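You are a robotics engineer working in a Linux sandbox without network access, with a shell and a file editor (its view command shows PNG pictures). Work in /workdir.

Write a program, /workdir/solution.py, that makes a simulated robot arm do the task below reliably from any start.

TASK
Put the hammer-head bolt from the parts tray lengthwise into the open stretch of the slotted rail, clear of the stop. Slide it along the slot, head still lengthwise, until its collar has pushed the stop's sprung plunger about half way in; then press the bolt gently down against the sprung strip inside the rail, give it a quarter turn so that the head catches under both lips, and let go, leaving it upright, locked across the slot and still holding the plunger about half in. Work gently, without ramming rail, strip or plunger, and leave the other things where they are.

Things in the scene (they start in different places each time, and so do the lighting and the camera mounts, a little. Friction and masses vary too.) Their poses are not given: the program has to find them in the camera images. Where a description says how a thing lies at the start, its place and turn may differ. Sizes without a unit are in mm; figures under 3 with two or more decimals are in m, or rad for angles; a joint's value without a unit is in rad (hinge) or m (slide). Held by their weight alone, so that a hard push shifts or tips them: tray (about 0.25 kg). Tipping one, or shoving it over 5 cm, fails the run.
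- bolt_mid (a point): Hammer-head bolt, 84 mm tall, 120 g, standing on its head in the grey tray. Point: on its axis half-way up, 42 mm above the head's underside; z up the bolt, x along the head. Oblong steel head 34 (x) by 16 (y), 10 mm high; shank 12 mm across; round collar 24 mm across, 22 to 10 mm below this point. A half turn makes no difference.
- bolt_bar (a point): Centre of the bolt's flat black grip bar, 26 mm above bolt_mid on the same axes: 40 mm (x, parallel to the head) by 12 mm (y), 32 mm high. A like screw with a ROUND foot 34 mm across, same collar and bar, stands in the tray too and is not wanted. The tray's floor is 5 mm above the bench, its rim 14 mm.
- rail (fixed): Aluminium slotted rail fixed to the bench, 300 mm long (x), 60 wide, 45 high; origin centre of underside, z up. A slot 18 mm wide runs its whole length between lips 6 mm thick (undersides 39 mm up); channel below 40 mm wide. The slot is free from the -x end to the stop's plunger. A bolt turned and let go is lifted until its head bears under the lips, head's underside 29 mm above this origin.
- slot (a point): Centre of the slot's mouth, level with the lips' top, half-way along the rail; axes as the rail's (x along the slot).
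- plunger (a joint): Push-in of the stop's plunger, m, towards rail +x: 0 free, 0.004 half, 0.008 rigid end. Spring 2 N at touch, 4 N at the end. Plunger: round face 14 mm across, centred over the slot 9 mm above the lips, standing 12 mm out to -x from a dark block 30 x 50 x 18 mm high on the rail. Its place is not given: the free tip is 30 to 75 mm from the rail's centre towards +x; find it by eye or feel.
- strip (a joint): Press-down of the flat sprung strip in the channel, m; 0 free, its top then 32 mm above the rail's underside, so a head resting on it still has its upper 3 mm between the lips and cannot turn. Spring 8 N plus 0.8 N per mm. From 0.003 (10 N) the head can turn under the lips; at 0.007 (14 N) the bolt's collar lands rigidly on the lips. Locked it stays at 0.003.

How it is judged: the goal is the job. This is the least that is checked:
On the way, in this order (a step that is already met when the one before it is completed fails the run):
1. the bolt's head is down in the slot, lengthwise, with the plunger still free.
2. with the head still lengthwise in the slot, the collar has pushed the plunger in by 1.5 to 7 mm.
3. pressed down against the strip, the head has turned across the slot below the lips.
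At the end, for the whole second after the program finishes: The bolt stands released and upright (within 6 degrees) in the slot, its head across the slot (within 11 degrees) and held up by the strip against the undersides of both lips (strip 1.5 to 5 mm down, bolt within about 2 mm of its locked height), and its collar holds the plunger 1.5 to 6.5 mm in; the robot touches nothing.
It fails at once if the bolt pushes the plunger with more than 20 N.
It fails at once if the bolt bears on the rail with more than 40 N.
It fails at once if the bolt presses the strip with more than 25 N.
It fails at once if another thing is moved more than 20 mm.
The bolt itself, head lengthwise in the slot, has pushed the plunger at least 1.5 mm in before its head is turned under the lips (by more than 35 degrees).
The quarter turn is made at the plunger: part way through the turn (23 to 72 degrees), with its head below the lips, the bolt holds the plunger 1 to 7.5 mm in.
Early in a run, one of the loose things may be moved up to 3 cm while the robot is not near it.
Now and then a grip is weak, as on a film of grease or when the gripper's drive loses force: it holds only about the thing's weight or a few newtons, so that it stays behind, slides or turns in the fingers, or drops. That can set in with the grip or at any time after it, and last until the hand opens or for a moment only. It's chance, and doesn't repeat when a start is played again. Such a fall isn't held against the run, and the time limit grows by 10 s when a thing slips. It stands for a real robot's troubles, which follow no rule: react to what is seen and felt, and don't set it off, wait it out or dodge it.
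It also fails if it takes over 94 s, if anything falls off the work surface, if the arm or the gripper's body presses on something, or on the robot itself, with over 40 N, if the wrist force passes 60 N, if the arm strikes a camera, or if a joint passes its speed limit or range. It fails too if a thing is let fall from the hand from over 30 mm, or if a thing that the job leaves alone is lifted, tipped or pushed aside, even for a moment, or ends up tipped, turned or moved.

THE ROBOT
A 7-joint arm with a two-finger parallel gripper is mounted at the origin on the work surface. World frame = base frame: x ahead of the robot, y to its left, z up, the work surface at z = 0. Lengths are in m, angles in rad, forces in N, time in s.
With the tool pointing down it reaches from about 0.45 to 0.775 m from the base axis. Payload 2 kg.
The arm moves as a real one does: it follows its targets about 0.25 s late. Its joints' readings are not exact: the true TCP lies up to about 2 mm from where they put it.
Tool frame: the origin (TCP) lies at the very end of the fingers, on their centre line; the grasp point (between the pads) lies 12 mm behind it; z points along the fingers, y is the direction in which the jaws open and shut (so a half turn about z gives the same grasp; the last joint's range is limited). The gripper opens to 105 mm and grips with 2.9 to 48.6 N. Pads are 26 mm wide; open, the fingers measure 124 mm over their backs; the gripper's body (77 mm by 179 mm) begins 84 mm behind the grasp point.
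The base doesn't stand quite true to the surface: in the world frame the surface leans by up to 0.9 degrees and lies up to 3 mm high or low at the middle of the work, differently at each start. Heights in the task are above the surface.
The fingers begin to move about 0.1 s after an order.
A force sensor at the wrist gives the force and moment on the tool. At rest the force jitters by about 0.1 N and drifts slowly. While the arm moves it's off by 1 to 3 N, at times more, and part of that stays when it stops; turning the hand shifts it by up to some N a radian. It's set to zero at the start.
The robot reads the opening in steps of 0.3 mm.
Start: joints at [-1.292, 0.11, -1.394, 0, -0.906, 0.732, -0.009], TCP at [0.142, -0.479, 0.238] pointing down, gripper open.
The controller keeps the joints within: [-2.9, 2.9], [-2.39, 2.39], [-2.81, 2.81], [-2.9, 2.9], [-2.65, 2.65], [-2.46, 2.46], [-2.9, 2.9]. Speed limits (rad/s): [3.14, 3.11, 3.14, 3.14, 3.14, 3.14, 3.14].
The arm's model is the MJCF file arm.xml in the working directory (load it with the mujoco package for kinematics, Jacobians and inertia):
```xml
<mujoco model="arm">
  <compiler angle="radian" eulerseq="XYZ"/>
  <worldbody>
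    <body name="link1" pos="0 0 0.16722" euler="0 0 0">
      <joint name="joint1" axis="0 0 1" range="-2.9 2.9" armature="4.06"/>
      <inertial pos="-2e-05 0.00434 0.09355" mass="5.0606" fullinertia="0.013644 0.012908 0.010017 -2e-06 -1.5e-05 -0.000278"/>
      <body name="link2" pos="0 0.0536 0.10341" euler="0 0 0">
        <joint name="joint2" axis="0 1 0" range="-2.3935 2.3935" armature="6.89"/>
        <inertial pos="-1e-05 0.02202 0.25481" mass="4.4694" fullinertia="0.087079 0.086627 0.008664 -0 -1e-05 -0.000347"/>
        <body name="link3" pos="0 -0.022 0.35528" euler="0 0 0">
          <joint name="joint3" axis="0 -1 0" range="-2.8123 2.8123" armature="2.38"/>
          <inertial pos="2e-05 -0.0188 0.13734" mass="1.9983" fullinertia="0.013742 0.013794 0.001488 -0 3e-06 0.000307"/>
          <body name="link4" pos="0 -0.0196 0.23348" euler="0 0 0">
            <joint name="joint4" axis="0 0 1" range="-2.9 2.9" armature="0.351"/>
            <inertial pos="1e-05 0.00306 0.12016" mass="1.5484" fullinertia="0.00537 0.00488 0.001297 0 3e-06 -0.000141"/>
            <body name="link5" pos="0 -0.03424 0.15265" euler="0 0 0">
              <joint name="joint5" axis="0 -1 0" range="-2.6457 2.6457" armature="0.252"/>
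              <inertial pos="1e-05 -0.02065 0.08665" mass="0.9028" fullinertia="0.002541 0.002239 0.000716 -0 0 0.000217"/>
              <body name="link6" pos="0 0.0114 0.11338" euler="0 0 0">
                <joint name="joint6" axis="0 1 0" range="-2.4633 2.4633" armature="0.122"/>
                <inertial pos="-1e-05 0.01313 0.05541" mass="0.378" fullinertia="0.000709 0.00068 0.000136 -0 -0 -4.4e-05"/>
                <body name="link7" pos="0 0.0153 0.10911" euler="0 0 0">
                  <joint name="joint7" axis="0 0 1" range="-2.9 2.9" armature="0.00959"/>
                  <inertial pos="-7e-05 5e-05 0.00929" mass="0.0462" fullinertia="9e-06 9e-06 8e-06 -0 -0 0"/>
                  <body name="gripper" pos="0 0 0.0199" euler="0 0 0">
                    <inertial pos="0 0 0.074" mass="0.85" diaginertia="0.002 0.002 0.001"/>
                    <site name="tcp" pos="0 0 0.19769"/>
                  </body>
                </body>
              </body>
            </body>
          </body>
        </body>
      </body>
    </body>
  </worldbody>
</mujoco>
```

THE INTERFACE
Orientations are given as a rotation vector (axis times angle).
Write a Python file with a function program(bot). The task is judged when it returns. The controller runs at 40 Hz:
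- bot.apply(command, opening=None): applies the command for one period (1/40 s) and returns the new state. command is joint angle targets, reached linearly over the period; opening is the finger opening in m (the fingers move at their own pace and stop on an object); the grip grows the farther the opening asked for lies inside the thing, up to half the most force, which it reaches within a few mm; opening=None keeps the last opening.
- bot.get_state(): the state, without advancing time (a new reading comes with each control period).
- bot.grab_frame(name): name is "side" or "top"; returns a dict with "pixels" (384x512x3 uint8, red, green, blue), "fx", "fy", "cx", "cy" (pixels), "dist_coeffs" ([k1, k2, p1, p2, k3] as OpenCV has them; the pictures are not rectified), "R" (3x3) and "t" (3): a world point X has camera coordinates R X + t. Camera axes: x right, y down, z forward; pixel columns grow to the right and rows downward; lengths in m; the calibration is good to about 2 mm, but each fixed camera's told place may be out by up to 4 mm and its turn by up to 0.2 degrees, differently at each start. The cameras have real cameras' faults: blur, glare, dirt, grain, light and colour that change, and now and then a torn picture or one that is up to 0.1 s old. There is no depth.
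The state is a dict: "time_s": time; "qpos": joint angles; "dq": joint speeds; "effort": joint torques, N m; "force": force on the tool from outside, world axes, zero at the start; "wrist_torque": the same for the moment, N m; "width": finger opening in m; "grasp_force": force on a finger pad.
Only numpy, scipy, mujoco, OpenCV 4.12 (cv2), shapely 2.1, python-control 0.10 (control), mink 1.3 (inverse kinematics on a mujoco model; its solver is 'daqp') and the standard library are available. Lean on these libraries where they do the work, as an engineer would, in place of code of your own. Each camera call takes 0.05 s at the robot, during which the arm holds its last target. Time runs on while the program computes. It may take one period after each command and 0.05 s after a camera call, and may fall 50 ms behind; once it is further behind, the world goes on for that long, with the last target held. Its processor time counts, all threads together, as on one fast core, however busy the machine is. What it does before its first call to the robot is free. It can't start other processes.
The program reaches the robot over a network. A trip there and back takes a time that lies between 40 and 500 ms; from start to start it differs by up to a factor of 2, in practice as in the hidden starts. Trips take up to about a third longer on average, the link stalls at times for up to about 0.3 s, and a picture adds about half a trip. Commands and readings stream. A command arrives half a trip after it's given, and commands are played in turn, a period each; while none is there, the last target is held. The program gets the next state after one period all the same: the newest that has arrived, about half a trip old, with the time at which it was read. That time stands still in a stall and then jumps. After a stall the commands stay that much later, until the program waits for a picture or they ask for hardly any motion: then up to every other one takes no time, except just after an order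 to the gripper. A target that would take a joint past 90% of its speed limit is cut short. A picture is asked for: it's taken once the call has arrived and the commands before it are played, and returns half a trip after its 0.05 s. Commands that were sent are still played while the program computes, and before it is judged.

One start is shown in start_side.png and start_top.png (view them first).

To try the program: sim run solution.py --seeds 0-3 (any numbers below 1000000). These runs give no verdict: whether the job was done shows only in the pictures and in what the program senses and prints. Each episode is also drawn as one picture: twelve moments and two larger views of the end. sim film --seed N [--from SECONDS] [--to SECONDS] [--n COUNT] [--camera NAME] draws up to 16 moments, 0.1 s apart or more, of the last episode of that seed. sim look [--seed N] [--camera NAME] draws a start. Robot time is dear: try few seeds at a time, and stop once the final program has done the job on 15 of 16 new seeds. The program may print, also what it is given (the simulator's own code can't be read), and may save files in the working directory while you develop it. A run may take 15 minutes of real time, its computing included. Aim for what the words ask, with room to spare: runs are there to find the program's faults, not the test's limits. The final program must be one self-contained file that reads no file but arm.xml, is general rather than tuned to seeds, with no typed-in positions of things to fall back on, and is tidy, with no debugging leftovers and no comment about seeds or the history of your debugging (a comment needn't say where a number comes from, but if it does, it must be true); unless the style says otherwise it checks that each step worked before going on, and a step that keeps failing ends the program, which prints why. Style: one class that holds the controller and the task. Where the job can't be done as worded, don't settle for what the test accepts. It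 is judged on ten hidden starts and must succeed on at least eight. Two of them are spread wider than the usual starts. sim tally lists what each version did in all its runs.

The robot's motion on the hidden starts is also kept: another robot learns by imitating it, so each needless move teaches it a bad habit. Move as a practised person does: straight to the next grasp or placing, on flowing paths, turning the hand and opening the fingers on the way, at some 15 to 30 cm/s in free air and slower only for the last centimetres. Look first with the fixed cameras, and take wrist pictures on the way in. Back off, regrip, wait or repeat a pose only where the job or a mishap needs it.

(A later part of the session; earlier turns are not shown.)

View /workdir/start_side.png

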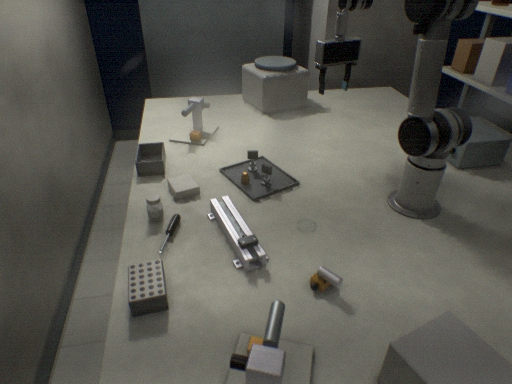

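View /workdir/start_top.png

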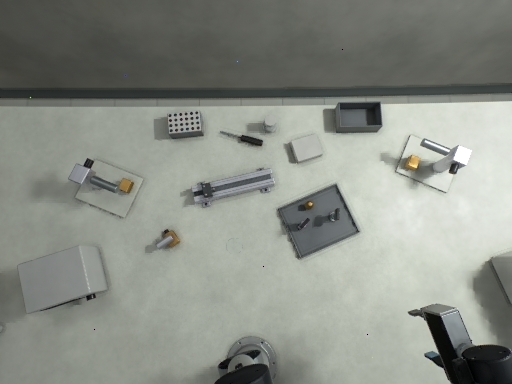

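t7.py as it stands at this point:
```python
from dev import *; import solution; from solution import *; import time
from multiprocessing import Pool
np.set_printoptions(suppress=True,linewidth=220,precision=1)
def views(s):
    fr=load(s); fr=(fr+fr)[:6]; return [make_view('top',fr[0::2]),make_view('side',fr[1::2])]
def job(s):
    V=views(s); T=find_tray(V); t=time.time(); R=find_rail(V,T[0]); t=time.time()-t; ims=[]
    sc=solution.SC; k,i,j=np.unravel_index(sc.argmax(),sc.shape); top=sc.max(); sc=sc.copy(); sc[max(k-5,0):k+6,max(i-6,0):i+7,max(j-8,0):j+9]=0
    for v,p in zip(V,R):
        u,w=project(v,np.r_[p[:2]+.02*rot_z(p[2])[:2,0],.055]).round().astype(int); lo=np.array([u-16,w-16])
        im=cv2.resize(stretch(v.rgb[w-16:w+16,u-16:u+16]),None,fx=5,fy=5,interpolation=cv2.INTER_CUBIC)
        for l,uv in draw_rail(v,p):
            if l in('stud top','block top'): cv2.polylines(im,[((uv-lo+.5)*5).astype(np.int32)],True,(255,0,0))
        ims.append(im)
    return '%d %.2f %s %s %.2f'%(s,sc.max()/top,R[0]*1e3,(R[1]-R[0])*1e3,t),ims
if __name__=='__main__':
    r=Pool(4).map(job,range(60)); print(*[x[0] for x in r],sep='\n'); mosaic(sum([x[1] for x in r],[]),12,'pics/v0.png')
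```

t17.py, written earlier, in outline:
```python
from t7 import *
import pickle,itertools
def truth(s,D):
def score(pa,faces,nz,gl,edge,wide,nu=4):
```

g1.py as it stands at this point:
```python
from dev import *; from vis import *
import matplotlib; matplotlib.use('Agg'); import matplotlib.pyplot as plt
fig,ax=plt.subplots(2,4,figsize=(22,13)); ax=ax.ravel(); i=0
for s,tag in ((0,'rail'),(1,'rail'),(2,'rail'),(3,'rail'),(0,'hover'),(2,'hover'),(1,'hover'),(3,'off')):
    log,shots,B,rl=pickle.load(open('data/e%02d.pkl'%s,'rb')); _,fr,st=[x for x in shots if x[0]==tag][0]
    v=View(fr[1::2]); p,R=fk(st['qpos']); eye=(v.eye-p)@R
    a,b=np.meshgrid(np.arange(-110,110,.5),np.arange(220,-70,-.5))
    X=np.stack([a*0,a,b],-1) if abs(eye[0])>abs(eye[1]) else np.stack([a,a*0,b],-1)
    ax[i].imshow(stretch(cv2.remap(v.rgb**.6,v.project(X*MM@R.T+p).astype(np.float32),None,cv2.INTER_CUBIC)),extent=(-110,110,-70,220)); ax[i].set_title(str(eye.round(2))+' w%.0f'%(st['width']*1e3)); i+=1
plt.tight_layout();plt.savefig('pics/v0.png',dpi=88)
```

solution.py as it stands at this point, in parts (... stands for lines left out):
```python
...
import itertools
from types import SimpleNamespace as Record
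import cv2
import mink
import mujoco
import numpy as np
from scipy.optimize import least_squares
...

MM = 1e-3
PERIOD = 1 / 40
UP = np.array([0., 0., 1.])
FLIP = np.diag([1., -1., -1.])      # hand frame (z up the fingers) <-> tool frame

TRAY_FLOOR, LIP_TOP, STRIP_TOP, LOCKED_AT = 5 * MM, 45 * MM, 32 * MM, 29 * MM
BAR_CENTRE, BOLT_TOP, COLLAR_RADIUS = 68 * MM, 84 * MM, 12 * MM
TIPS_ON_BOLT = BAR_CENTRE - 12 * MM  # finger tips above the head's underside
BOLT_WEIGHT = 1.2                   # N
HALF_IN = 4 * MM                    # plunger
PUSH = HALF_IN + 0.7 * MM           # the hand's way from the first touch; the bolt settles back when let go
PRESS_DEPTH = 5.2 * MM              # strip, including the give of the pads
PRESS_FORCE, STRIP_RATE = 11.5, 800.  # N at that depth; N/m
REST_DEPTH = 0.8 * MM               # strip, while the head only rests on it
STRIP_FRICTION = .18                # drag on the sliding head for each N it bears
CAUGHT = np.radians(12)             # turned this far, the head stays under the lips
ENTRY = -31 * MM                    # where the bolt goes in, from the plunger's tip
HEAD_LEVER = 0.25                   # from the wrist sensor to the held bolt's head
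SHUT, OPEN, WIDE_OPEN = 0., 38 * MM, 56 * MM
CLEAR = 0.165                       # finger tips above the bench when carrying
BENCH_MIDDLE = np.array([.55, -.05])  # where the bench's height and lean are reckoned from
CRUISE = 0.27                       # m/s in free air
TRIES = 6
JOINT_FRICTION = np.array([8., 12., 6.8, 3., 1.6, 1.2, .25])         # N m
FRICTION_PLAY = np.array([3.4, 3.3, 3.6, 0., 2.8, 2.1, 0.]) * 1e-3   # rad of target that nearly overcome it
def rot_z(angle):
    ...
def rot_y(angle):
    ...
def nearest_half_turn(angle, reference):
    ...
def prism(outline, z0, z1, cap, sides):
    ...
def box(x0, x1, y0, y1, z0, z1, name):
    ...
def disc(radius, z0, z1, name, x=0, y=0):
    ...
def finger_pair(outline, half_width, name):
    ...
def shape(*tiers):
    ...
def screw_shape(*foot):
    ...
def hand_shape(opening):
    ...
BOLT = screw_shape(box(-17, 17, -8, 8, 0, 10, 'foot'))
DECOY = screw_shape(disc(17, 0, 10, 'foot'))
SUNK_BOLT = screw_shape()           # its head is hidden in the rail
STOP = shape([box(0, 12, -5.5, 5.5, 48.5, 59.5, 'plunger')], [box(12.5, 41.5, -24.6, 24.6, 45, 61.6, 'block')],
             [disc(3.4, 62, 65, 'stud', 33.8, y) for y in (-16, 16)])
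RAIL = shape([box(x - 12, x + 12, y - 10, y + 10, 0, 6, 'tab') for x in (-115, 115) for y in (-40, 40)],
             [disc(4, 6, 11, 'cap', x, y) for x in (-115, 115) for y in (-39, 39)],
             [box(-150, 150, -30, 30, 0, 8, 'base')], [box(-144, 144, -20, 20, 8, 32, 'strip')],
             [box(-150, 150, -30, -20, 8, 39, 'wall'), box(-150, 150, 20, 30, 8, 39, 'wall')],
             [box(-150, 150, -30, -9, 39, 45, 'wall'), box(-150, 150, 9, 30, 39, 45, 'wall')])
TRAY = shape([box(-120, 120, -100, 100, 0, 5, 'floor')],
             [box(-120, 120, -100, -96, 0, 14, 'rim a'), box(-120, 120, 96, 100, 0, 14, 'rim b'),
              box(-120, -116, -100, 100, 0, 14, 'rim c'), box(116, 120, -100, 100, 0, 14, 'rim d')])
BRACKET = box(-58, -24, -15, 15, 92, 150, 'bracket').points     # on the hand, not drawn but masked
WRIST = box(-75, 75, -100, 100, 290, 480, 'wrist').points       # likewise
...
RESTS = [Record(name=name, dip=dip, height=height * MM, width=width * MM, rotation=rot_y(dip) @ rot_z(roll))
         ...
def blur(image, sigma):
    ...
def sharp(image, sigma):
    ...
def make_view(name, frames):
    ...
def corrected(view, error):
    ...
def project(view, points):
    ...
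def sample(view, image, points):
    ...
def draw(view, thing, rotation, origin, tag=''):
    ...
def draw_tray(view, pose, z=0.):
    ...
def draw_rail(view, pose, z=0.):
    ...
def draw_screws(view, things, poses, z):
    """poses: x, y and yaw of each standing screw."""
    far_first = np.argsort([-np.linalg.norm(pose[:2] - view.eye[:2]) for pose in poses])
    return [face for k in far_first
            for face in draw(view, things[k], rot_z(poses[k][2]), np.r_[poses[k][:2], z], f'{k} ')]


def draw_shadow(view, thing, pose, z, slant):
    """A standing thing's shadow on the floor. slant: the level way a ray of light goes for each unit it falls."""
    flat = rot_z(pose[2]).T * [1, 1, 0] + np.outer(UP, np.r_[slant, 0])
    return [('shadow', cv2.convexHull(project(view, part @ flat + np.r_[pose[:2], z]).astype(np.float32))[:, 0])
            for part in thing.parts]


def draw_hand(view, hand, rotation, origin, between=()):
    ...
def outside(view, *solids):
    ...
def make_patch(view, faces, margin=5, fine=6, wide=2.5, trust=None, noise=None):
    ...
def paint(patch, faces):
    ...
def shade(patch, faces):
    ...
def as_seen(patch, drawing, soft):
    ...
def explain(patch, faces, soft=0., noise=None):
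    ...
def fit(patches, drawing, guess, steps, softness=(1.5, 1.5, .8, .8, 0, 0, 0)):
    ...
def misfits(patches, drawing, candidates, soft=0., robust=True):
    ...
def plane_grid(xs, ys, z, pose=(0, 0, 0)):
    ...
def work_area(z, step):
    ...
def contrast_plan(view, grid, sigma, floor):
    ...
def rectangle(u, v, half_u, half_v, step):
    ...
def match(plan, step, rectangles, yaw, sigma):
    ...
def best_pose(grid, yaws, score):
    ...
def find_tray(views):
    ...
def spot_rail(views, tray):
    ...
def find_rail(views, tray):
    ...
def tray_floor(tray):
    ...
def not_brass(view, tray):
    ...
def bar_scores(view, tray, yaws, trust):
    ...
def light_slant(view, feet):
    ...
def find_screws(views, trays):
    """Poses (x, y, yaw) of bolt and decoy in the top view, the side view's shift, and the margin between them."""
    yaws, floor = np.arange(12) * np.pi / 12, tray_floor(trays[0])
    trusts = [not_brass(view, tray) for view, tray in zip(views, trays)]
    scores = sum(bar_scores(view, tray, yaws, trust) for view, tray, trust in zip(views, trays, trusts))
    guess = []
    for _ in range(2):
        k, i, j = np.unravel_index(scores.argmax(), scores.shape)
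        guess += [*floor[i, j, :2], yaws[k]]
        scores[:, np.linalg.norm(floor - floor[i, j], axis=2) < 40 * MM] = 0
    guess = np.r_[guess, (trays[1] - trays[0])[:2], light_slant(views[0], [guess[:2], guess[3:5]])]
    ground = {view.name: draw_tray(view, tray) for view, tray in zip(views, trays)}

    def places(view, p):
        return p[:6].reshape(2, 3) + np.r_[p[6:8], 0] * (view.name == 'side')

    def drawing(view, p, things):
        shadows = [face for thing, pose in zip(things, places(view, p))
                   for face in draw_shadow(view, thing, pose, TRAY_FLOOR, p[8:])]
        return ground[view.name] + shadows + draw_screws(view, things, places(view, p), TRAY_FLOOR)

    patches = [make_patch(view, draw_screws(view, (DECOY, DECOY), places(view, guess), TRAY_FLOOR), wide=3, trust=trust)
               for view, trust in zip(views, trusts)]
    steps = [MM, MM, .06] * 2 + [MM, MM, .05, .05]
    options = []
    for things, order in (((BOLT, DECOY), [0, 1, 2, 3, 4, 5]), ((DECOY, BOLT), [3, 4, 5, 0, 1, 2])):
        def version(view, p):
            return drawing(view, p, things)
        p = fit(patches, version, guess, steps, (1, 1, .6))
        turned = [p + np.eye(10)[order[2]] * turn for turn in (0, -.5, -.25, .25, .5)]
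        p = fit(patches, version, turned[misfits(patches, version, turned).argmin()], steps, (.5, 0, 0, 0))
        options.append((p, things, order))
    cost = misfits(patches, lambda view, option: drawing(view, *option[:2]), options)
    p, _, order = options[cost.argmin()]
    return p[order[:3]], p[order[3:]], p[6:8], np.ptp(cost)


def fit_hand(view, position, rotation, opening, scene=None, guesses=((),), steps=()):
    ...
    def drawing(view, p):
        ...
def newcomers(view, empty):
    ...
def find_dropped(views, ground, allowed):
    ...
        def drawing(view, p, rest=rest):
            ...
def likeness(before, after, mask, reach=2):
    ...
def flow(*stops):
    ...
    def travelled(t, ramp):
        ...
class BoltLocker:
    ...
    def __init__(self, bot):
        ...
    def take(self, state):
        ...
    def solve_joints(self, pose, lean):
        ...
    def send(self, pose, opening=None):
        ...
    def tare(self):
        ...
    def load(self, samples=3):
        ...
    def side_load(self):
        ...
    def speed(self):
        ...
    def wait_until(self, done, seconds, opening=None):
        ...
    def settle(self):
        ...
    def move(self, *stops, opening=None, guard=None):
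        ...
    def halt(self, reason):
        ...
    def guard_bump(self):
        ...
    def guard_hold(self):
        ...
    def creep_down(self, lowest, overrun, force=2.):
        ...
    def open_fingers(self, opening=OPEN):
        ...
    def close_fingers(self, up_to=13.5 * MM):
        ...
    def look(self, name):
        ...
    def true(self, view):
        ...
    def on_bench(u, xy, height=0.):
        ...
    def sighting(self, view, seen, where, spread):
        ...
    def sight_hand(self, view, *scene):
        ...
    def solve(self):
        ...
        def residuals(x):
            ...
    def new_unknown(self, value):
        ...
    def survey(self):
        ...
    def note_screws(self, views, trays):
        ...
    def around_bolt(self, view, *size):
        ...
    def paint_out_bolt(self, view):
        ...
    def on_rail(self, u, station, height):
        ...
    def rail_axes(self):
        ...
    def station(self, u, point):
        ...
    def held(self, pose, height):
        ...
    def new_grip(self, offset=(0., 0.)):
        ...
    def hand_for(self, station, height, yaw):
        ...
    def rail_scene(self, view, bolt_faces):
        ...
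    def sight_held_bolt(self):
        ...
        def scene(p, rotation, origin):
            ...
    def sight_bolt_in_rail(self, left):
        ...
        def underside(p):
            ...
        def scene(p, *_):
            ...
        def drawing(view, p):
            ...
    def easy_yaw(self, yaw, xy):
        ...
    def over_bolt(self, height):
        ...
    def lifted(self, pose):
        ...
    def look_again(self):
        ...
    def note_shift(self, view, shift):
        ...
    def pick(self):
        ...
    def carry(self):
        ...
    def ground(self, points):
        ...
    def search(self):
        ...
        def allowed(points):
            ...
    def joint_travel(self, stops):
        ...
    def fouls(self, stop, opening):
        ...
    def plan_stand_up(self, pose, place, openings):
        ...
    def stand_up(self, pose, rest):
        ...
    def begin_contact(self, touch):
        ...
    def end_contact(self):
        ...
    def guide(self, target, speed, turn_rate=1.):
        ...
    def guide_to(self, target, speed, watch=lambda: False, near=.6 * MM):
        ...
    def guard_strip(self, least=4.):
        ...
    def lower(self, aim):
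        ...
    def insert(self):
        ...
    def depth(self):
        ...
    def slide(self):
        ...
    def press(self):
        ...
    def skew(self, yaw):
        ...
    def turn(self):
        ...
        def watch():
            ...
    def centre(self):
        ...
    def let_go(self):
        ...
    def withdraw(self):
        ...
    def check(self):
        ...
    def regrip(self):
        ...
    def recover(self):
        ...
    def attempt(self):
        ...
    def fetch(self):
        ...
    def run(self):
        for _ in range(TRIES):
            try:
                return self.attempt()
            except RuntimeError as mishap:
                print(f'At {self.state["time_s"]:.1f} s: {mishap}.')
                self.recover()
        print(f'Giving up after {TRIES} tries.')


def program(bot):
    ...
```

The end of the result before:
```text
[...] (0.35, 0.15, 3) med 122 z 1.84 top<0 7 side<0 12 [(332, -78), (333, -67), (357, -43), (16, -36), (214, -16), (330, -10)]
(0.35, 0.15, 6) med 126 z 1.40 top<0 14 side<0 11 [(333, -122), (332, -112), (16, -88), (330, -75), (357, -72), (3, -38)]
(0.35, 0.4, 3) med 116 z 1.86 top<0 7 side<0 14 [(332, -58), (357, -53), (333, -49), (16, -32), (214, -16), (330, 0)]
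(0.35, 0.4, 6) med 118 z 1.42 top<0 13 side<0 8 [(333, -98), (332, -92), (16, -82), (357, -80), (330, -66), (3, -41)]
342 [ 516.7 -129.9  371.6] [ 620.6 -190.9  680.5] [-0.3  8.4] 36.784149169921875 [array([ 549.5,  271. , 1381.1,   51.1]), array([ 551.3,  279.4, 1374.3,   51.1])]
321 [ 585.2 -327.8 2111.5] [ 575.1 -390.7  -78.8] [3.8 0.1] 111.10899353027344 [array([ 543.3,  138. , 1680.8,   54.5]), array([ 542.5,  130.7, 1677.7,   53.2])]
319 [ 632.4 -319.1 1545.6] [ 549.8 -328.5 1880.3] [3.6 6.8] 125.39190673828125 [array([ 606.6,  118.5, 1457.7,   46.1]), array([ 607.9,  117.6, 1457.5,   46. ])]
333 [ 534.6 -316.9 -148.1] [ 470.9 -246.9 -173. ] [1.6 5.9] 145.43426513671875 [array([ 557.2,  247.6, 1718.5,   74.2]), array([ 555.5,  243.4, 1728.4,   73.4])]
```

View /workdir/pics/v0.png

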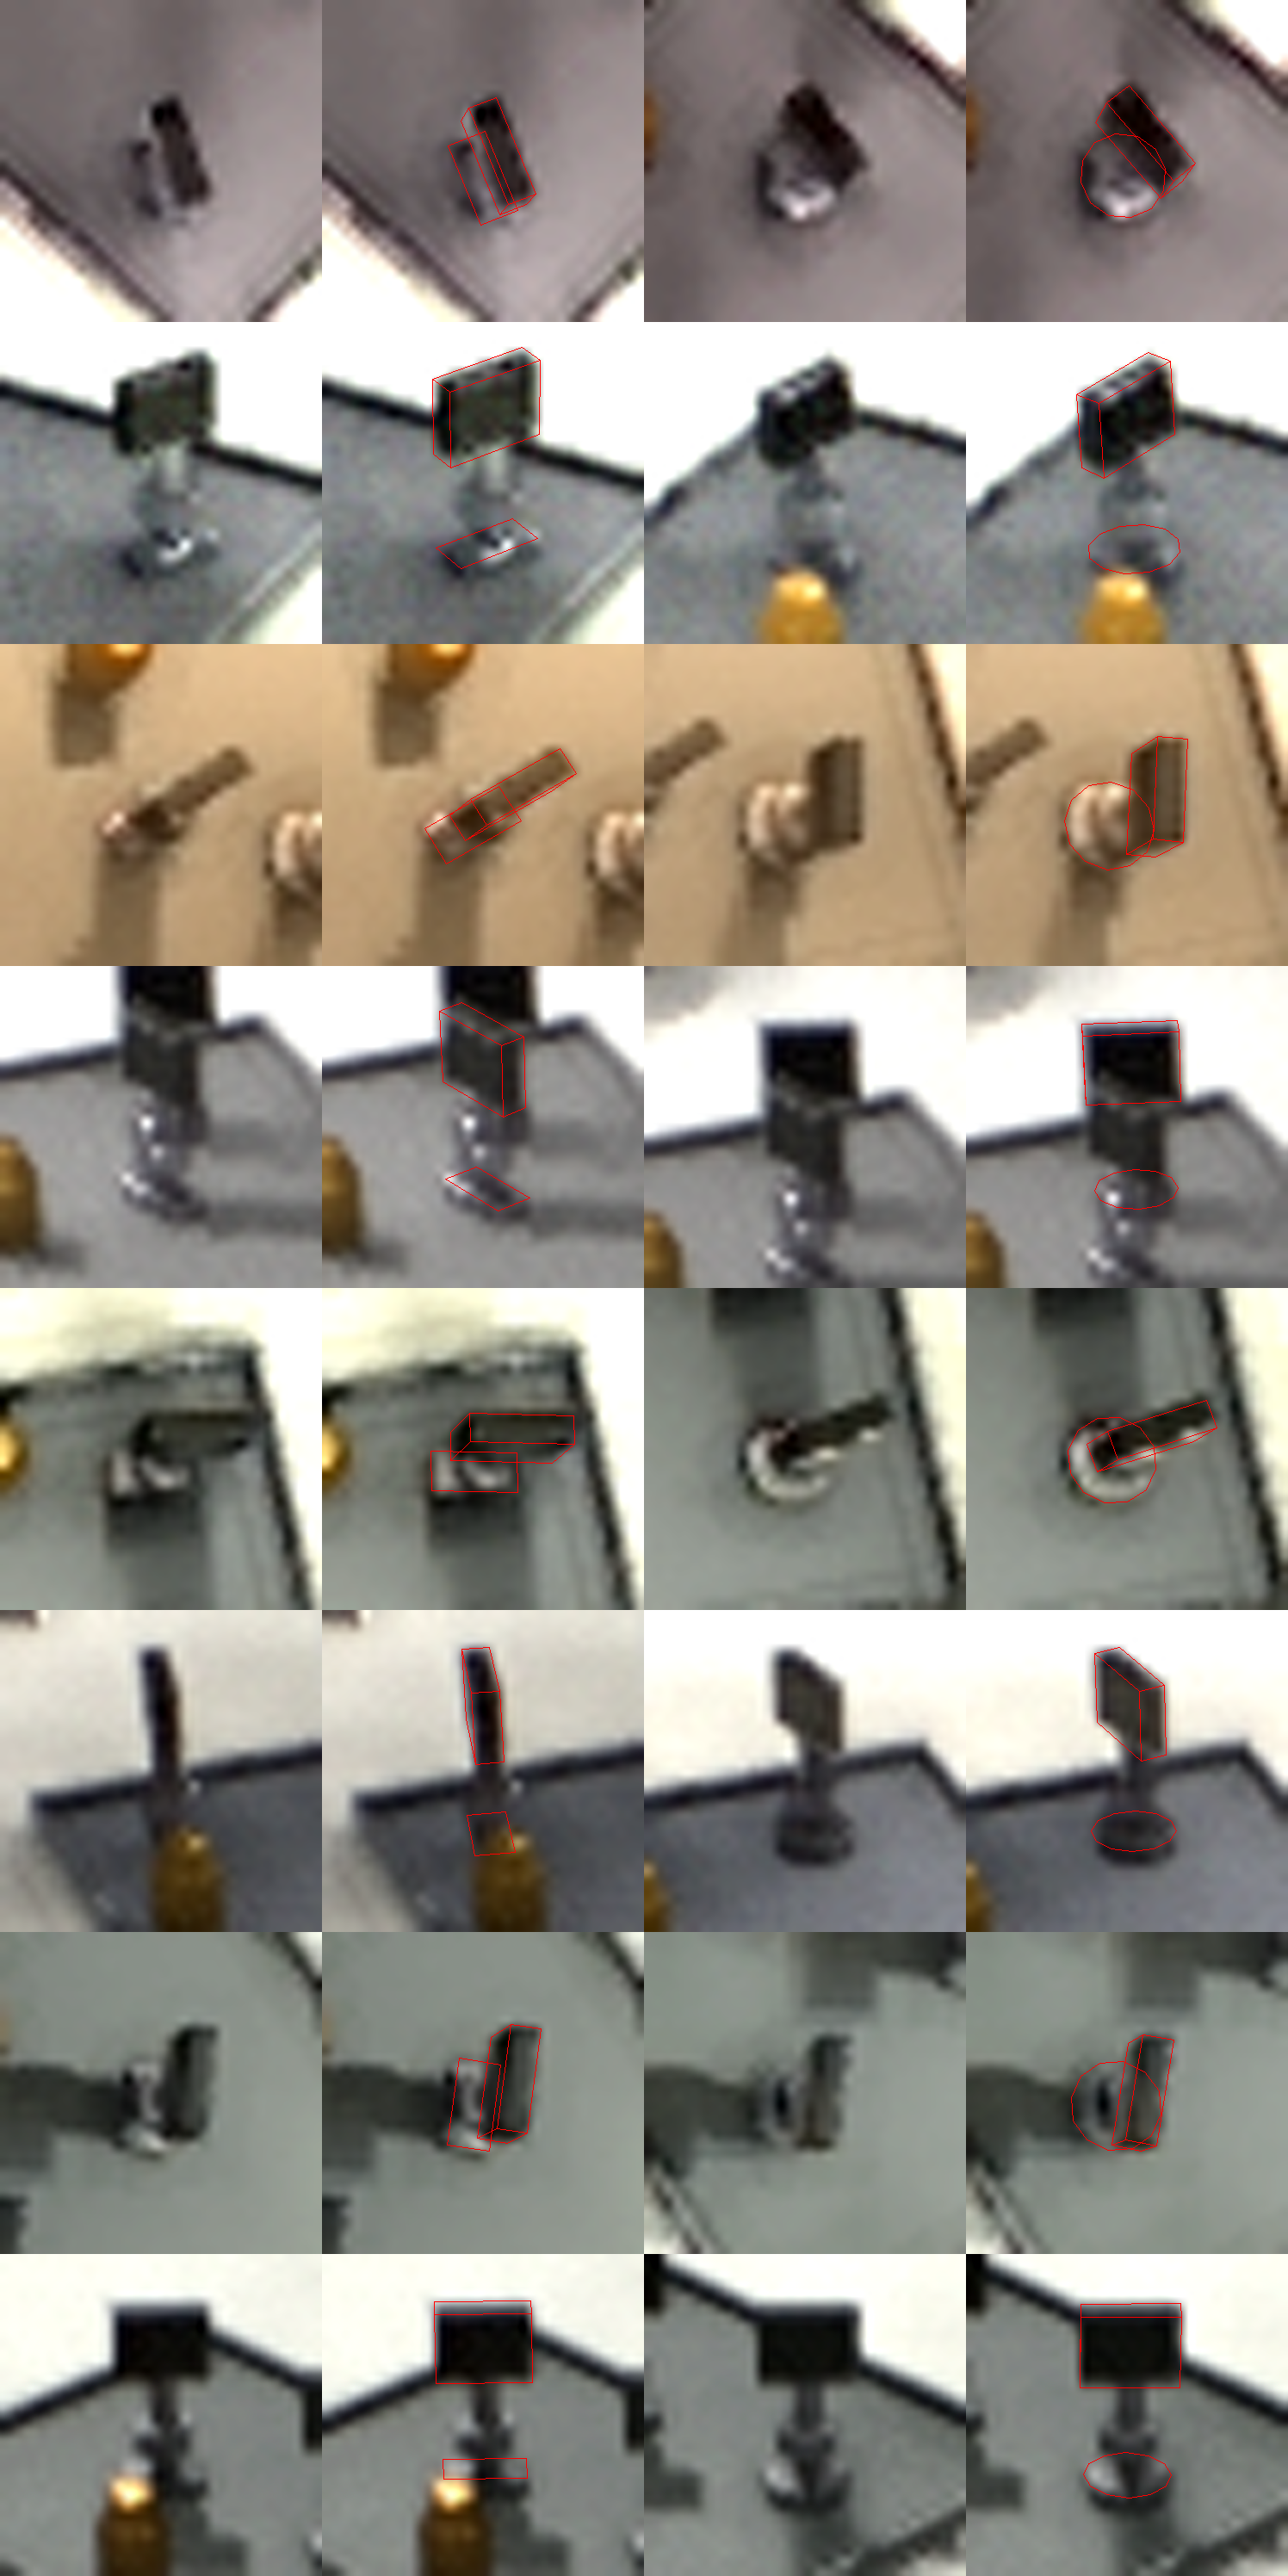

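```bash
cd /workdir; export OMP_NUM_THREADS=1 OPENBLAS_NUM_THREADS=1
cat > t18.py <<'E'
from t7 import *
import pickle,itertools
from t17 import H,truth
def selfshadow(view,faces,things,p):
    out=[]
    for l,poly in faces:
        out.append((l,poly))
        if l.endswith('foot top'):
            k=int(l[0]); pose=p[3*k:3*k+3]+np.r_[p[6:8],0]*(view.name=='side')
            up=Record(parts=[q-[0,0,.01] for q in things[k].parts[1:]])
            for _,sh in draw_shadow(view,up,pose,.015,p[8:]):
                a,c=cv2.intersectConvexConvex(poly.astype(np.float32),sh)
                if a>0: out.append((l+' shaded',c[:,0]))
    return out
def score(pa,faces,nz,grad,wide,foot,nu=4):
    canvas=paint(pa,faces); n=len(pa.index)+1
    cover=np.bincount(pa.owner*n+canvas.ravel(),minlength=pa.image.size*n)/pa.fine**2
    cover=cover.reshape(*pa.image.shape,n)[...,1:].astype(np.float32)
    Y,X=np.mgrid[:cover.shape[0],:cover.shape[1]]; ex=[]; near=np.zeros(X.shape,bool)
    for k in '01':
      for name in ('foot','collar'):
        m=cover@np.array([l.startswith(k+' '+name) for l in pa.index],np.float32)
        c=np.vstack([q for l,q in faces if l.startswith(k+' '+name)]).mean(0)-pa.low
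        if grad: ex+=[m*(X-c[0])/5,m*(Y-c[1])/5]
    if ex: cover=np.dstack([cover]+ex).astype(np.float32)
    basis=sharp(blur(cover,.5),wide).reshape(-1,cover.shape[2]); seen=sharp(pa.image,wide).ravel()
    d=blur(shade(pa,faces),.5); g=np.hypot(*np.gradient(d))
    var=(nz**2+(foot*g)**2).ravel()
    t=pa.trust.ravel(); w=t/var
    for _ in range(3):
        W=basis.T*w; tones=np.linalg.solve(W@basis+.001*np.eye(basis.shape[1]),W@seen); r=seen-basis@tones; w=t/(var+r*r/nu)
    return t@(np.log(var)+(nu+1)*np.log1p(r*r/var/nu))
P=list(itertools.product((0,1),(0,1),(1.3,2,3),(0,.4)))
def job(h):
    s,D,_=h; k=truth(s,D); out=np.zeros((len(P),2)); V=views(s)
    for j,pa in enumerate(D[0]):
        explain(pa,D[1][0][j]); nz=pa.noise
        for i in (0,1):
            F=[D[1][i][j],selfshadow(V[j],D[1][i][j],((BOLT,DECOY),(DECOY,BOLT))[i],D[2][i])]
            for m,p in enumerate(P):
                if m==0 or p[0]!=P[m-1][0]: explain(pa,F[p[0]])
                out[m,j]+=score(pa,F[p[0]],nz,*p[1:])*(-1 if i==k else 1)
    return out
if __name__=='__main__':
    r=np.array(Pool(4).map(job,H)); S=[h[0] for h in H]
    for i,p in enumerate(P):
        m=r[:,i].sum(1); o=m.argsort()[:6]; print(p,'med %.0f z %.2f'%(np.median(m),m.mean()/m.std()),'top<0',(r[:,i,0]<0).sum(),'side<0',(r[:,i,1]<0).sum(),[(S[k],round(m[k])) for k in o])
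E
python t18.py
```

```text
(0, 0, 1.3, 0) med 215 z 2.41 top<0 7 side<0 2 [(336, 44), (214, 47), (342, 75), (331, 75), (346, 83), (318, 83)]
(0, 0, 1.3, 0.4) med 173 z 2.43 top<0 4 side<0 1 [(336, 20), (214, 21), (333, 61), (309, 62), (346, 63), (45, 65)]
(0, 0, 2, 0) med 262 z 2.43 top<0 6 side<0 2 [(214, -48), (342, 55), (333, 66), (336, 88), (45, 97), (42, 112)]
(0, 0, 2, 0.4) med 232 z 2.53 top<0 4 side<0 2 [(214, -33), (333, 52), (336, 54), (342, 70), (319, 93), (303, 94)]
(0, 0, 3, 0) med 297 z 2.32 top<0 8 side<0 3 [(214, -121), (342, 23), (42, 79), (333, 82), (45, 105), (332, 109)]
(0, 0, 3, 0.4) med 268 z 2.44 top<0 6 side<0 4 [(214, -96), (342, 49), (330, 69), (332, 79), (333, 81), (42, 84)]
(0, 1, 1.3, 0) med 210 z 2.43 top<0 3 side<0 2 [(214, 48), (336, 70), (342, 75), (333, 77), (346, 77), (353, 94)]
(0, 1, 1.3, 0.4) med 169 z 2.50 top<0 4 side<0 2 [(214, 7), (336, 36), (333, 46), (346, 56), (342, 71), (309, 72)]
(0, 1, 2, 0) med 254 z 2.40 top<0 3 side<0 2 [(333, -6), (214, -2), (342, 55), (330, 75), (42, 78), (16, 106)]
(0, 1, 2, 0.4) med 222 z 2.57 top<0 2 side<0 2 [(214, -18), (333, 12), (330, 66), (336, 68), (342, 71), (42, 78)]
(0, 1, 3, 0) med 278 z 2.30 top<0 4 side<0 2 [(333, -61), (214, -39), (330, 13), (342, 15), (42, 57), (16, 73)]
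(0, 1, 3, 0.4) med 249 z 2.48 top<0 3 side<0 4 [(214, -56), (333, -17), (330, 11), (342, 50), (42, 53), (16, 83)]
(1, 0, 1.3, 0) med 220 z 2.46 top<0 3 side<0 2 [(336, 51), (342, 68), (330, 79), (318, 79), (346, 81), (333, 86)]
(1, 0, 1.3, 0.4) med 183 z 2.46 top<0 2 side<0 2 [(330, 25), (336, 25), (333, 31), (346, 60), (45, 67), (342, 69)]
(1, 0, 2, 0) med 282 z 2.49 top<0 2 side<0 0 [(342, 57), (333, 59), (330, 63), (42, 67), (336, 95), (214, 107)]
(1, 0, 2, 0.4) med 238 z 2.56 top<0 2 side<0 1 [(330, 5), (333, 25), (336, 57), (42, 63), (342, 78), (319, 97)]
(1, 0, 3, 0) med 305 z 2.40 top<0 4 side<0 1 [(330, -4), (342, 28), (42, 45), (333, 62), (214, 71), (319, 124)]
(1, 0, 3, 0.4) med 263 z 2.48 top<0 2 side<0 0 [(330, -49), (333, 32), (42, 41), (342, 65), (319, 90), (323, 94)]
(1, 1, 1.3, 0) med 218 z 2.44 top<0 3 side<0 1 [(334, 56), (333, 58), (336, 73), (214, 75), (330, 78), (346, 81)]
(1, 1, 1.3, 0.4) med 172 z 2.54 top<0 3 side<0 1 [(330, 30), (336, 35), (333, 42), (334, 53), (346, 60), (42, 71)]
(1, 1, 2, 0) med 264 z 2.42 top<0 4 side<0 3 [(333, 3), (214, 32), (330, 47), (42, 53), (342, 85), (16, 96)]
(1, 1, 2, 0.4) med 225 z 2.59 top<0 3 side<0 1 [(330, 10), (333, 27), (42, 55), (214, 65), (336, 67), (16, 86)]
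(1, 1, 3, 0) med 283 z 2.35 top<0 5 side<0 1 [(333, -38), (214, 0), (330, 4), (42, 30), (16, 65), (342, 69)]
(1, 1, 3, 0.4) med 245 z 2.50 top<0 3 side<0 0 [(330, -37), (333, 5), (42, 27), (214, 31), (16, 64), (319, 85)]
```

```bash
cd /workdir; export OMP_NUM_THREADS=1 OPENBLAS_NUM_THREADS=1; cp solution.py sol_v16.py
cat > t19.py <<'E'
from t18 import *
W=(1,1.3,1.6,2)
def job(h):
    s,D,_=h; k=truth(s,D); V=views(s); out=[]
    for pa,v in zip(D[0],V): pa.view=v
    for ss in (0,1):
        def dr(v,i):
            f=D[1][i][int(v.name=='side')]
            return selfshadow(v,f,((BOLT,DECOY),(DECOY,BOLT))[i],D[2][i]) if ss else f
        for w in W:
            for pa in D[0]: pa.wide=w
            c=misfits(D[0],dr,[0,1]); out.append(c[1-k]-c[k])
    return out
if __name__=='__main__':
    r=np.array(Pool(4).map(job,H)); S=[h[0] for h in H]
    for i,p in enumerate(itertools.product((0,1),W)):
        m=r[:,i]; print(p,'med %.0f'%np.median(m),[(S[k],round(m[k])) for k in m.argsort()[:7]])
E
python t19.py
```

```text
(0, 1) med 339 [(336, 55), (318, 66), (214, 89), (346, 96), (342, 98), (331, 154), (309, 156)]
(0, 1.3) med 392 [(214, 53), (336, 74), (342, 110), (346, 118), (318, 126), (331, 172), (309, 180)]
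(0, 1.6) med 388 [(214, -18), (336, 96), (342, 101), (346, 139), (45, 167), (318, 182), (333, 182)]
(0, 2) med 394 [(214, -97), (342, 76), (336, 123), (333, 146), (346, 156), (45, 157), (321, 161)]
(1, 1) med 370 [(318, 48), (336, 55), (342, 72), (346, 91), (330, 133), (333, 155), (321, 164)]
(1, 1.3) med 408 [(336, 75), (342, 100), (318, 108), (346, 114), (330, 142), (333, 153), (42, 186)]
(1, 1.6) med 422 [(336, 98), (342, 99), (330, 128), (333, 130), (346, 135), (42, 150), (318, 164)]
(1, 2) med 405 [(342, 82), (330, 90), (333, 105), (42, 112), (336, 126), (214, 136), (346, 151)]
```

```bash
cd /workdir; export OMP_NUM_THREADS=1 OPENBLAS_NUM_THREADS=1
python - <<'E'
s=open('solution.py').read()
def r(a,b):
    global s
    assert s.count(a)==1,a
    s=s.replace(a,b)
r('''def draw_shadow(view, thing, pose, z, slant):
    """A standing thing's shadow on the floor. slant: the level way a ray of light goes for each unit it falls."""''',
'''def draw_shadow(view, parts, pose, z, slant):
    """The shadow of parts that stand at height z. slant: the level way a ray of light goes for each unit it falls."""''')
r('''            for part in thing.parts]
''','''            for part in parts]


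def shade_feet(view, faces, things, poses, slant):
    """Faces from draw_screws(), with the shadow that each screw casts on its own foot put in."""
    for label, polygon in faces:
        yield label, polygon
        if label.endswith('foot top'):
            k = int(label[0])
            upper = [part - FOOT_HEIGHT * UP for part in things[k].parts[1:]]
            for _, shadow in draw_shadow(view, upper, poses[k], TRAY_FLOOR + FOOT_HEIGHT, slant):
                area, overlap = cv2.intersectConvexConvex(polygon.astype(np.float32), shadow)
                if area > 0:
                    yield f'{label} in shadow', overlap[:, 0]
''')
r("draw_shadow(view, thing, pose, TRAY_FLOOR, p[8:])","draw_shadow(view, thing.parts, pose, TRAY_FLOOR, p[8:])")
r("BAR_CENTRE, BOLT_TOP, COLLAR_RADIUS = 68 * MM, 84 * MM, 12 * MM","FOOT_HEIGHT, BAR_CENTRE, BOLT_TOP, COLLAR_RADIUS = 10 * MM, 68 * MM, 84 * MM, 12 * MM")
r('''    cost = misfits(patches, lambda view, option: drawing(view, *option[:2]), options)
''','''
    def detailed(view, option):
        p, things, _ = option
        return shade_feet(view, drawing(view, p, things), things, places(view, p), p[8:])

    for patch in patches:
        patch.wide = 1.5    # a foot's outline shows in the finest edges; coarser ones are mostly glints and shade
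    cost = misfits(patches, detailed, options)
''')
r("TRIES = 6\n","TRIES, LAST_TRY_BY = 6, 82.         # count, s\n")
r('''        for _ in range(TRIES):
''','''        for tries in range(1, TRIES + 1):
''')
r('''                self.recover()
        print(f'Giving up after {TRIES} tries.')''','''                self.recover()
            if self.state['time_s'] > LAST_TRY_BY:
                break
        print(f'Giving up after {tries} tries.')''')
open('solution.py','w').write(s)
E
cat > t20.py <<'E'
from t7 import *
from t17 import H,truth
def job(h):
    s,D,_=h; k=truth(s,D); V=views(s); b,d,sh,m=find_screws(V,find_tray(V))
    return round(m*(1 if np.linalg.norm(b[:2]-D[2][k][3*k:3*k+2])<.005 else -1)),s
if __name__=='__main__': print(sorted(Pool(4).map(job,H))[:10],len(H))
E
python t20.py; awk 'length>120' solution.py; sim run solution.py --seeds 214 | sed 's/(forces smoothed.*limit)//'
```

```text
[(91, 336), (101, 342), (127, 346), (136, 330), (138, 333), (147, 318), (162, 42), (195, 45), (196, 321), (199, 214)] 121
seed 214: ran (27.22 s, 2.48 s of it while the program computed)
  peaks : {'wrist_N': 11.09, 'joint_speed': 0.56}
  printed:
    Locked: the plunger is seen 2.5 mm in, the head 3 degrees off square.
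seed 214 drawn, picture: /workdir/pics/film_190_214.png
1 run
```

```bash
cd /workdir; export OMP_NUM_THREADS=1 OPENBLAS_NUM_THREADS=1; md5sum solution.py; for r in 400-407 408-415; do sim run solution.py --seeds $r | sed 's/(forces smoothed.*limit)//' | grep -v "printed:"; done
```

```text
857f8a77a91a88f287c9808aa61703c9  solution.py
seed 400: ran (24.94 s, 2.48 s of it while the program computed)
  peaks : {'wrist_N': 11.65, 'joint_speed': 0.56}
    Locked: the plunger is seen 5.1 mm in, the head 3 degrees off square.
seed 401: ran (26.95 s, 2.92 s of it while the program computed)
  peaks : {'wrist_N': 11.6, 'joint_speed': 0.56}
    Locked: the plunger is seen 5.2 mm in, the head 2 degrees off square.
seed 402: ran (29.07 s, 2.83 s of it while the program computed)
  peaks : {'wrist_N': 12.09, 'joint_speed': 0.56}
    The bolt has shifted in the fingers.
    Locked: the plunger is seen 3.8 mm in, the head 4 degrees off square.
seed 403: ran (26.87 s, 2.88 s of it while the program computed)
  peaks : {'wrist_N': 11.85, 'joint_speed': 0.56}
    Locked: the plunger is seen 5.0 mm in, the head 2 degrees off square.
seed 404: ran (36.36 s, 2.77 s of it while the program computed)
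  peaks : {'wrist_N': 17.76, 'joint_speed': 0.56}
    At 20.4 s: the bolt gives way in the fingers.
    Locked: the plunger is seen 2.6 mm in, the head 2 degrees off square.
seed 405: ran (26.02 s, 2.93 s of it while the program computed)
  peaks : {'wrist_N': 11.11, 'joint_speed': 0.56}
    Locked: the plunger is seen 4.1 mm in, the head 2 degrees off square.
seed 406: ran (26.32 s, 2.94 s of it while the program computed)
  peaks : {'wrist_N': 11.62, 'joint_speed': 0.56}
    Locked: the plunger is seen 4.2 mm in, the head 1 degrees off square.
seed 407: ran (26.42 s, 2.45 s of it while the program computed)
  peaks : {'wrist_N': 11.09, 'joint_speed': 0.63}
    Locked: the plunger is seen 4.3 mm in, the head 2 degrees off square.
seed 400 drawn, picture: /workdir/pics/film_198_400.png
seed 401 drawn, picture: /workdir/pics/film_198_401.png
seed 402 drawn, picture: /workdir/pics/film_198_402.png
seed 403 drawn, picture: /workdir/pics/film_198_403.png
seed 404 drawn, picture: /workdir/pics/film_198_404.png
seed 405 drawn, picture: /workdir/pics/film_198_405.png
seed 406 drawn, picture: /workdir/pics/film_198_406.png
seed 407 drawn, picture: /workdir/pics/film_198_407.png
8 run
seed 408: ran (25.52 s, 2.67 s of it while the program computed)
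  peaks : {'wrist_N': 11.85, 'joint_speed': 0.56}
    Locked: the plunger is seen 3.8 mm in, the head 2 degrees off square.
seed 409: ran (28.07 s, 2.98 s of it while the program computed)
  peaks : {'wrist_N': 11.53, 'joint_speed': 0.56}
    Locked: the plunger is seen 2.1 mm in, the head 6 degrees off square.
seed 410: ran (27.16 s, 3.08 s of it while the program computed)
  peaks : {'wrist_N': 11.58, 'joint_speed': 0.56}
    Locked: the plunger is seen 4.3 mm in, the head 1 degrees off square.
seed 411: ran (27.69 s, 3.09 s of it while the program computed)
  peaks : {'wrist_N': 11.17, 'joint_speed': 0.56}
    Locked: the plunger is seen 4.5 mm in, the head 6 degrees off square.
seed 412: ran (25.98 s, 2.83 s of it while the program computed)
  peaks : {'wrist_N': 11.52, 'joint_speed': 0.56}
    Locked: the plunger is seen 3.0 mm in, the head 1 degrees off square.
seed 413: ran (27.05 s, 2.88 s of it while the program computed)
  peaks : {'wrist_N': 11.82, 'joint_speed': 0.56}
    Locked: the plunger is seen 2.7 mm in, the head 0 degrees off square.
seed 414: ran (27.72 s, 2.84 s of it while the program computed)
  peaks : {'wrist_N': 11.42, 'joint_speed': 0.56}
    Locked: the plunger is seen 4.9 mm in, the head 0 degrees off square.
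seed 415: ran (28.28 s, 2.67 s of it while the program computed)
  peaks : {'wrist_N': 11.6, 'joint_speed': 0.56}
    Locked: the plunger is seen 4.7 mm in, the head 2 degrees off square.
seed 408 drawn, picture: /workdir/pics/film_206_408.png
seed 409 drawn, picture: /workdir/pics/film_206_409.png
seed 410 drawn, picture: /workdir/pics/film_206_410.png
seed 411 drawn, picture: /workdir/pics/film_206_411.png
seed 412 drawn, picture: /workdir/pics/film_206_412.png
seed 413 drawn, picture: /workdir/pics/film_206_413.png
seed 414 drawn, picture: /workdir/pics/film_206_414.png
seed 415 drawn, picture: /workdir/pics/film_206_415.png
8 run
```

```bash
cd /workdir; sim tally | tail -30; python - <<'E'
import cv2,glob,numpy as np
ims=[]
for s in range(400,416):
    a=cv2.imread(glob.glob('pics/film_*_%d.png'%s)[0])[675:,600:][140:360,150:390]
    a=cv2.resize(a,None,fx=1.9,fy=1.9,interpolation=cv2.INTER_CUBIC); cv2.putText(a,str(s),(4,20),0,.7,(0,0,255),2); ims.append(a)
cv2.imwrite('pics/v0.png',np.vstack([np.hstack(ims[i:i+4]) for i in range(0,16,4)]))
E
grep -n -i "seed\|debug\|pickle\|open(" solution.py; md5sum solution.py
```

View /workdir/pics/v0.png

```text
versions 1-12: 156 runs
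version 13, dbg.py: 1 runs, on seeds 28; peak wrist force 14 N, highest fall 0 mm, largest shift of a thing to be left alone 0 mm
version 14, dbg.py: 1 runs, on seeds 29; peak wrist force 14 N, highest fall 0 mm, largest shift of a thing to be left alone 0 mm
version 15, dbg.py: 1 runs, on seeds 30; peak wrist force 14 N, highest fall 0 mm, largest shift of a thing to be left alone 0 mm
version 16, dbg.py: 1 runs, on seeds 25; peak wrist force 12 N, highest fall 84 mm, largest shift of a thing to be left alone 0 mm
version 17, dbg.py: 1 runs, on seeds 42; peak wrist force 12 N, highest fall 0 mm, largest shift of a thing to be left alone 0 mm
version 18, dbg.py: 1 runs, on seeds 26; peak wrist force 61 N, highest fall 86 mm, largest shift of a thing to be left alone 0 mm
version 19, dbg.py: 1 runs, on seeds 26; peak wrist force 11 N, highest fall 75 mm, largest shift of a thing to be left alone 0 mm
version 20, solution.py: 6 runs, on seeds 100-105; peak wrist force 12 N, highest fall 0 mm, largest shift of a thing to be left alone 0 mm
version 21, dbg.py: 3 runs, on seeds 100,103-104; peak wrist force 16 N, highest fall 0 mm, largest shift of a thing to be left alone 0 mm
version 22, dbg.py: 1 runs, on seeds 38; peak wrist force 14 N, highest fall 0 mm, largest shift of a thing to be left alone 0 mm
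version 23, solution.py: 16 runs, on seeds 200-215; peak wrist force 14 N, highest fall 0 mm, largest shift of a thing to be left alone 404 mm
version 24, solution.py as it stands: 17 runs, on seeds 214,400-415; peak wrist force 18 N, highest fall 4 mm, largest shift of a thing to be left alone 0 mm
857f8a77a91a88f287c9808aa61703c9  solution.py
```

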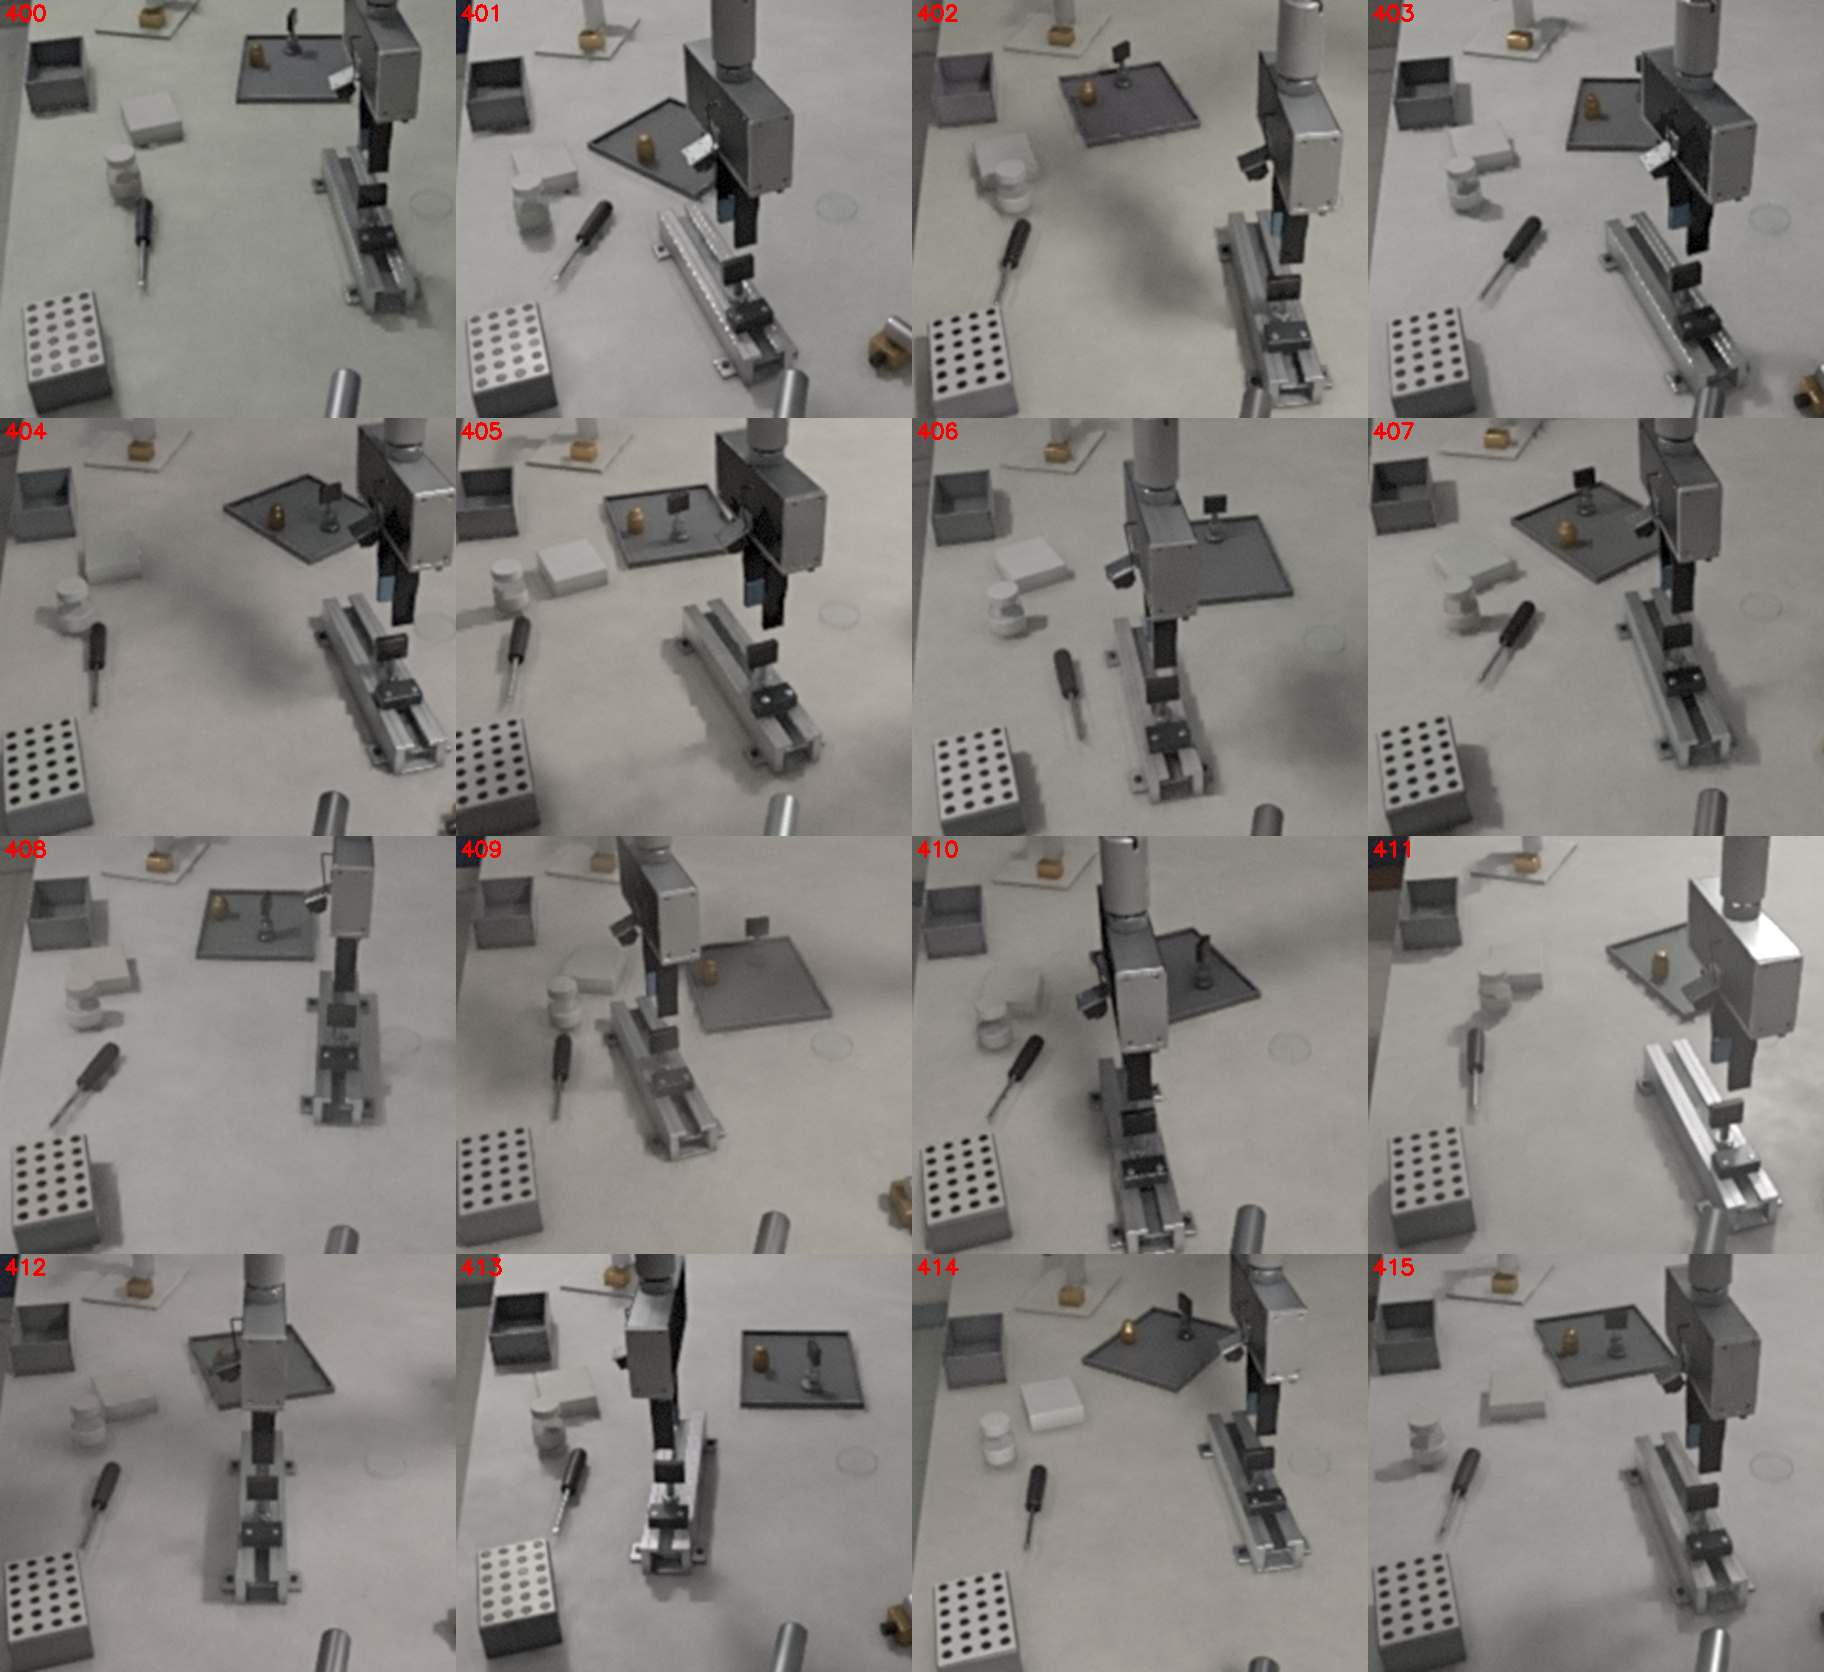

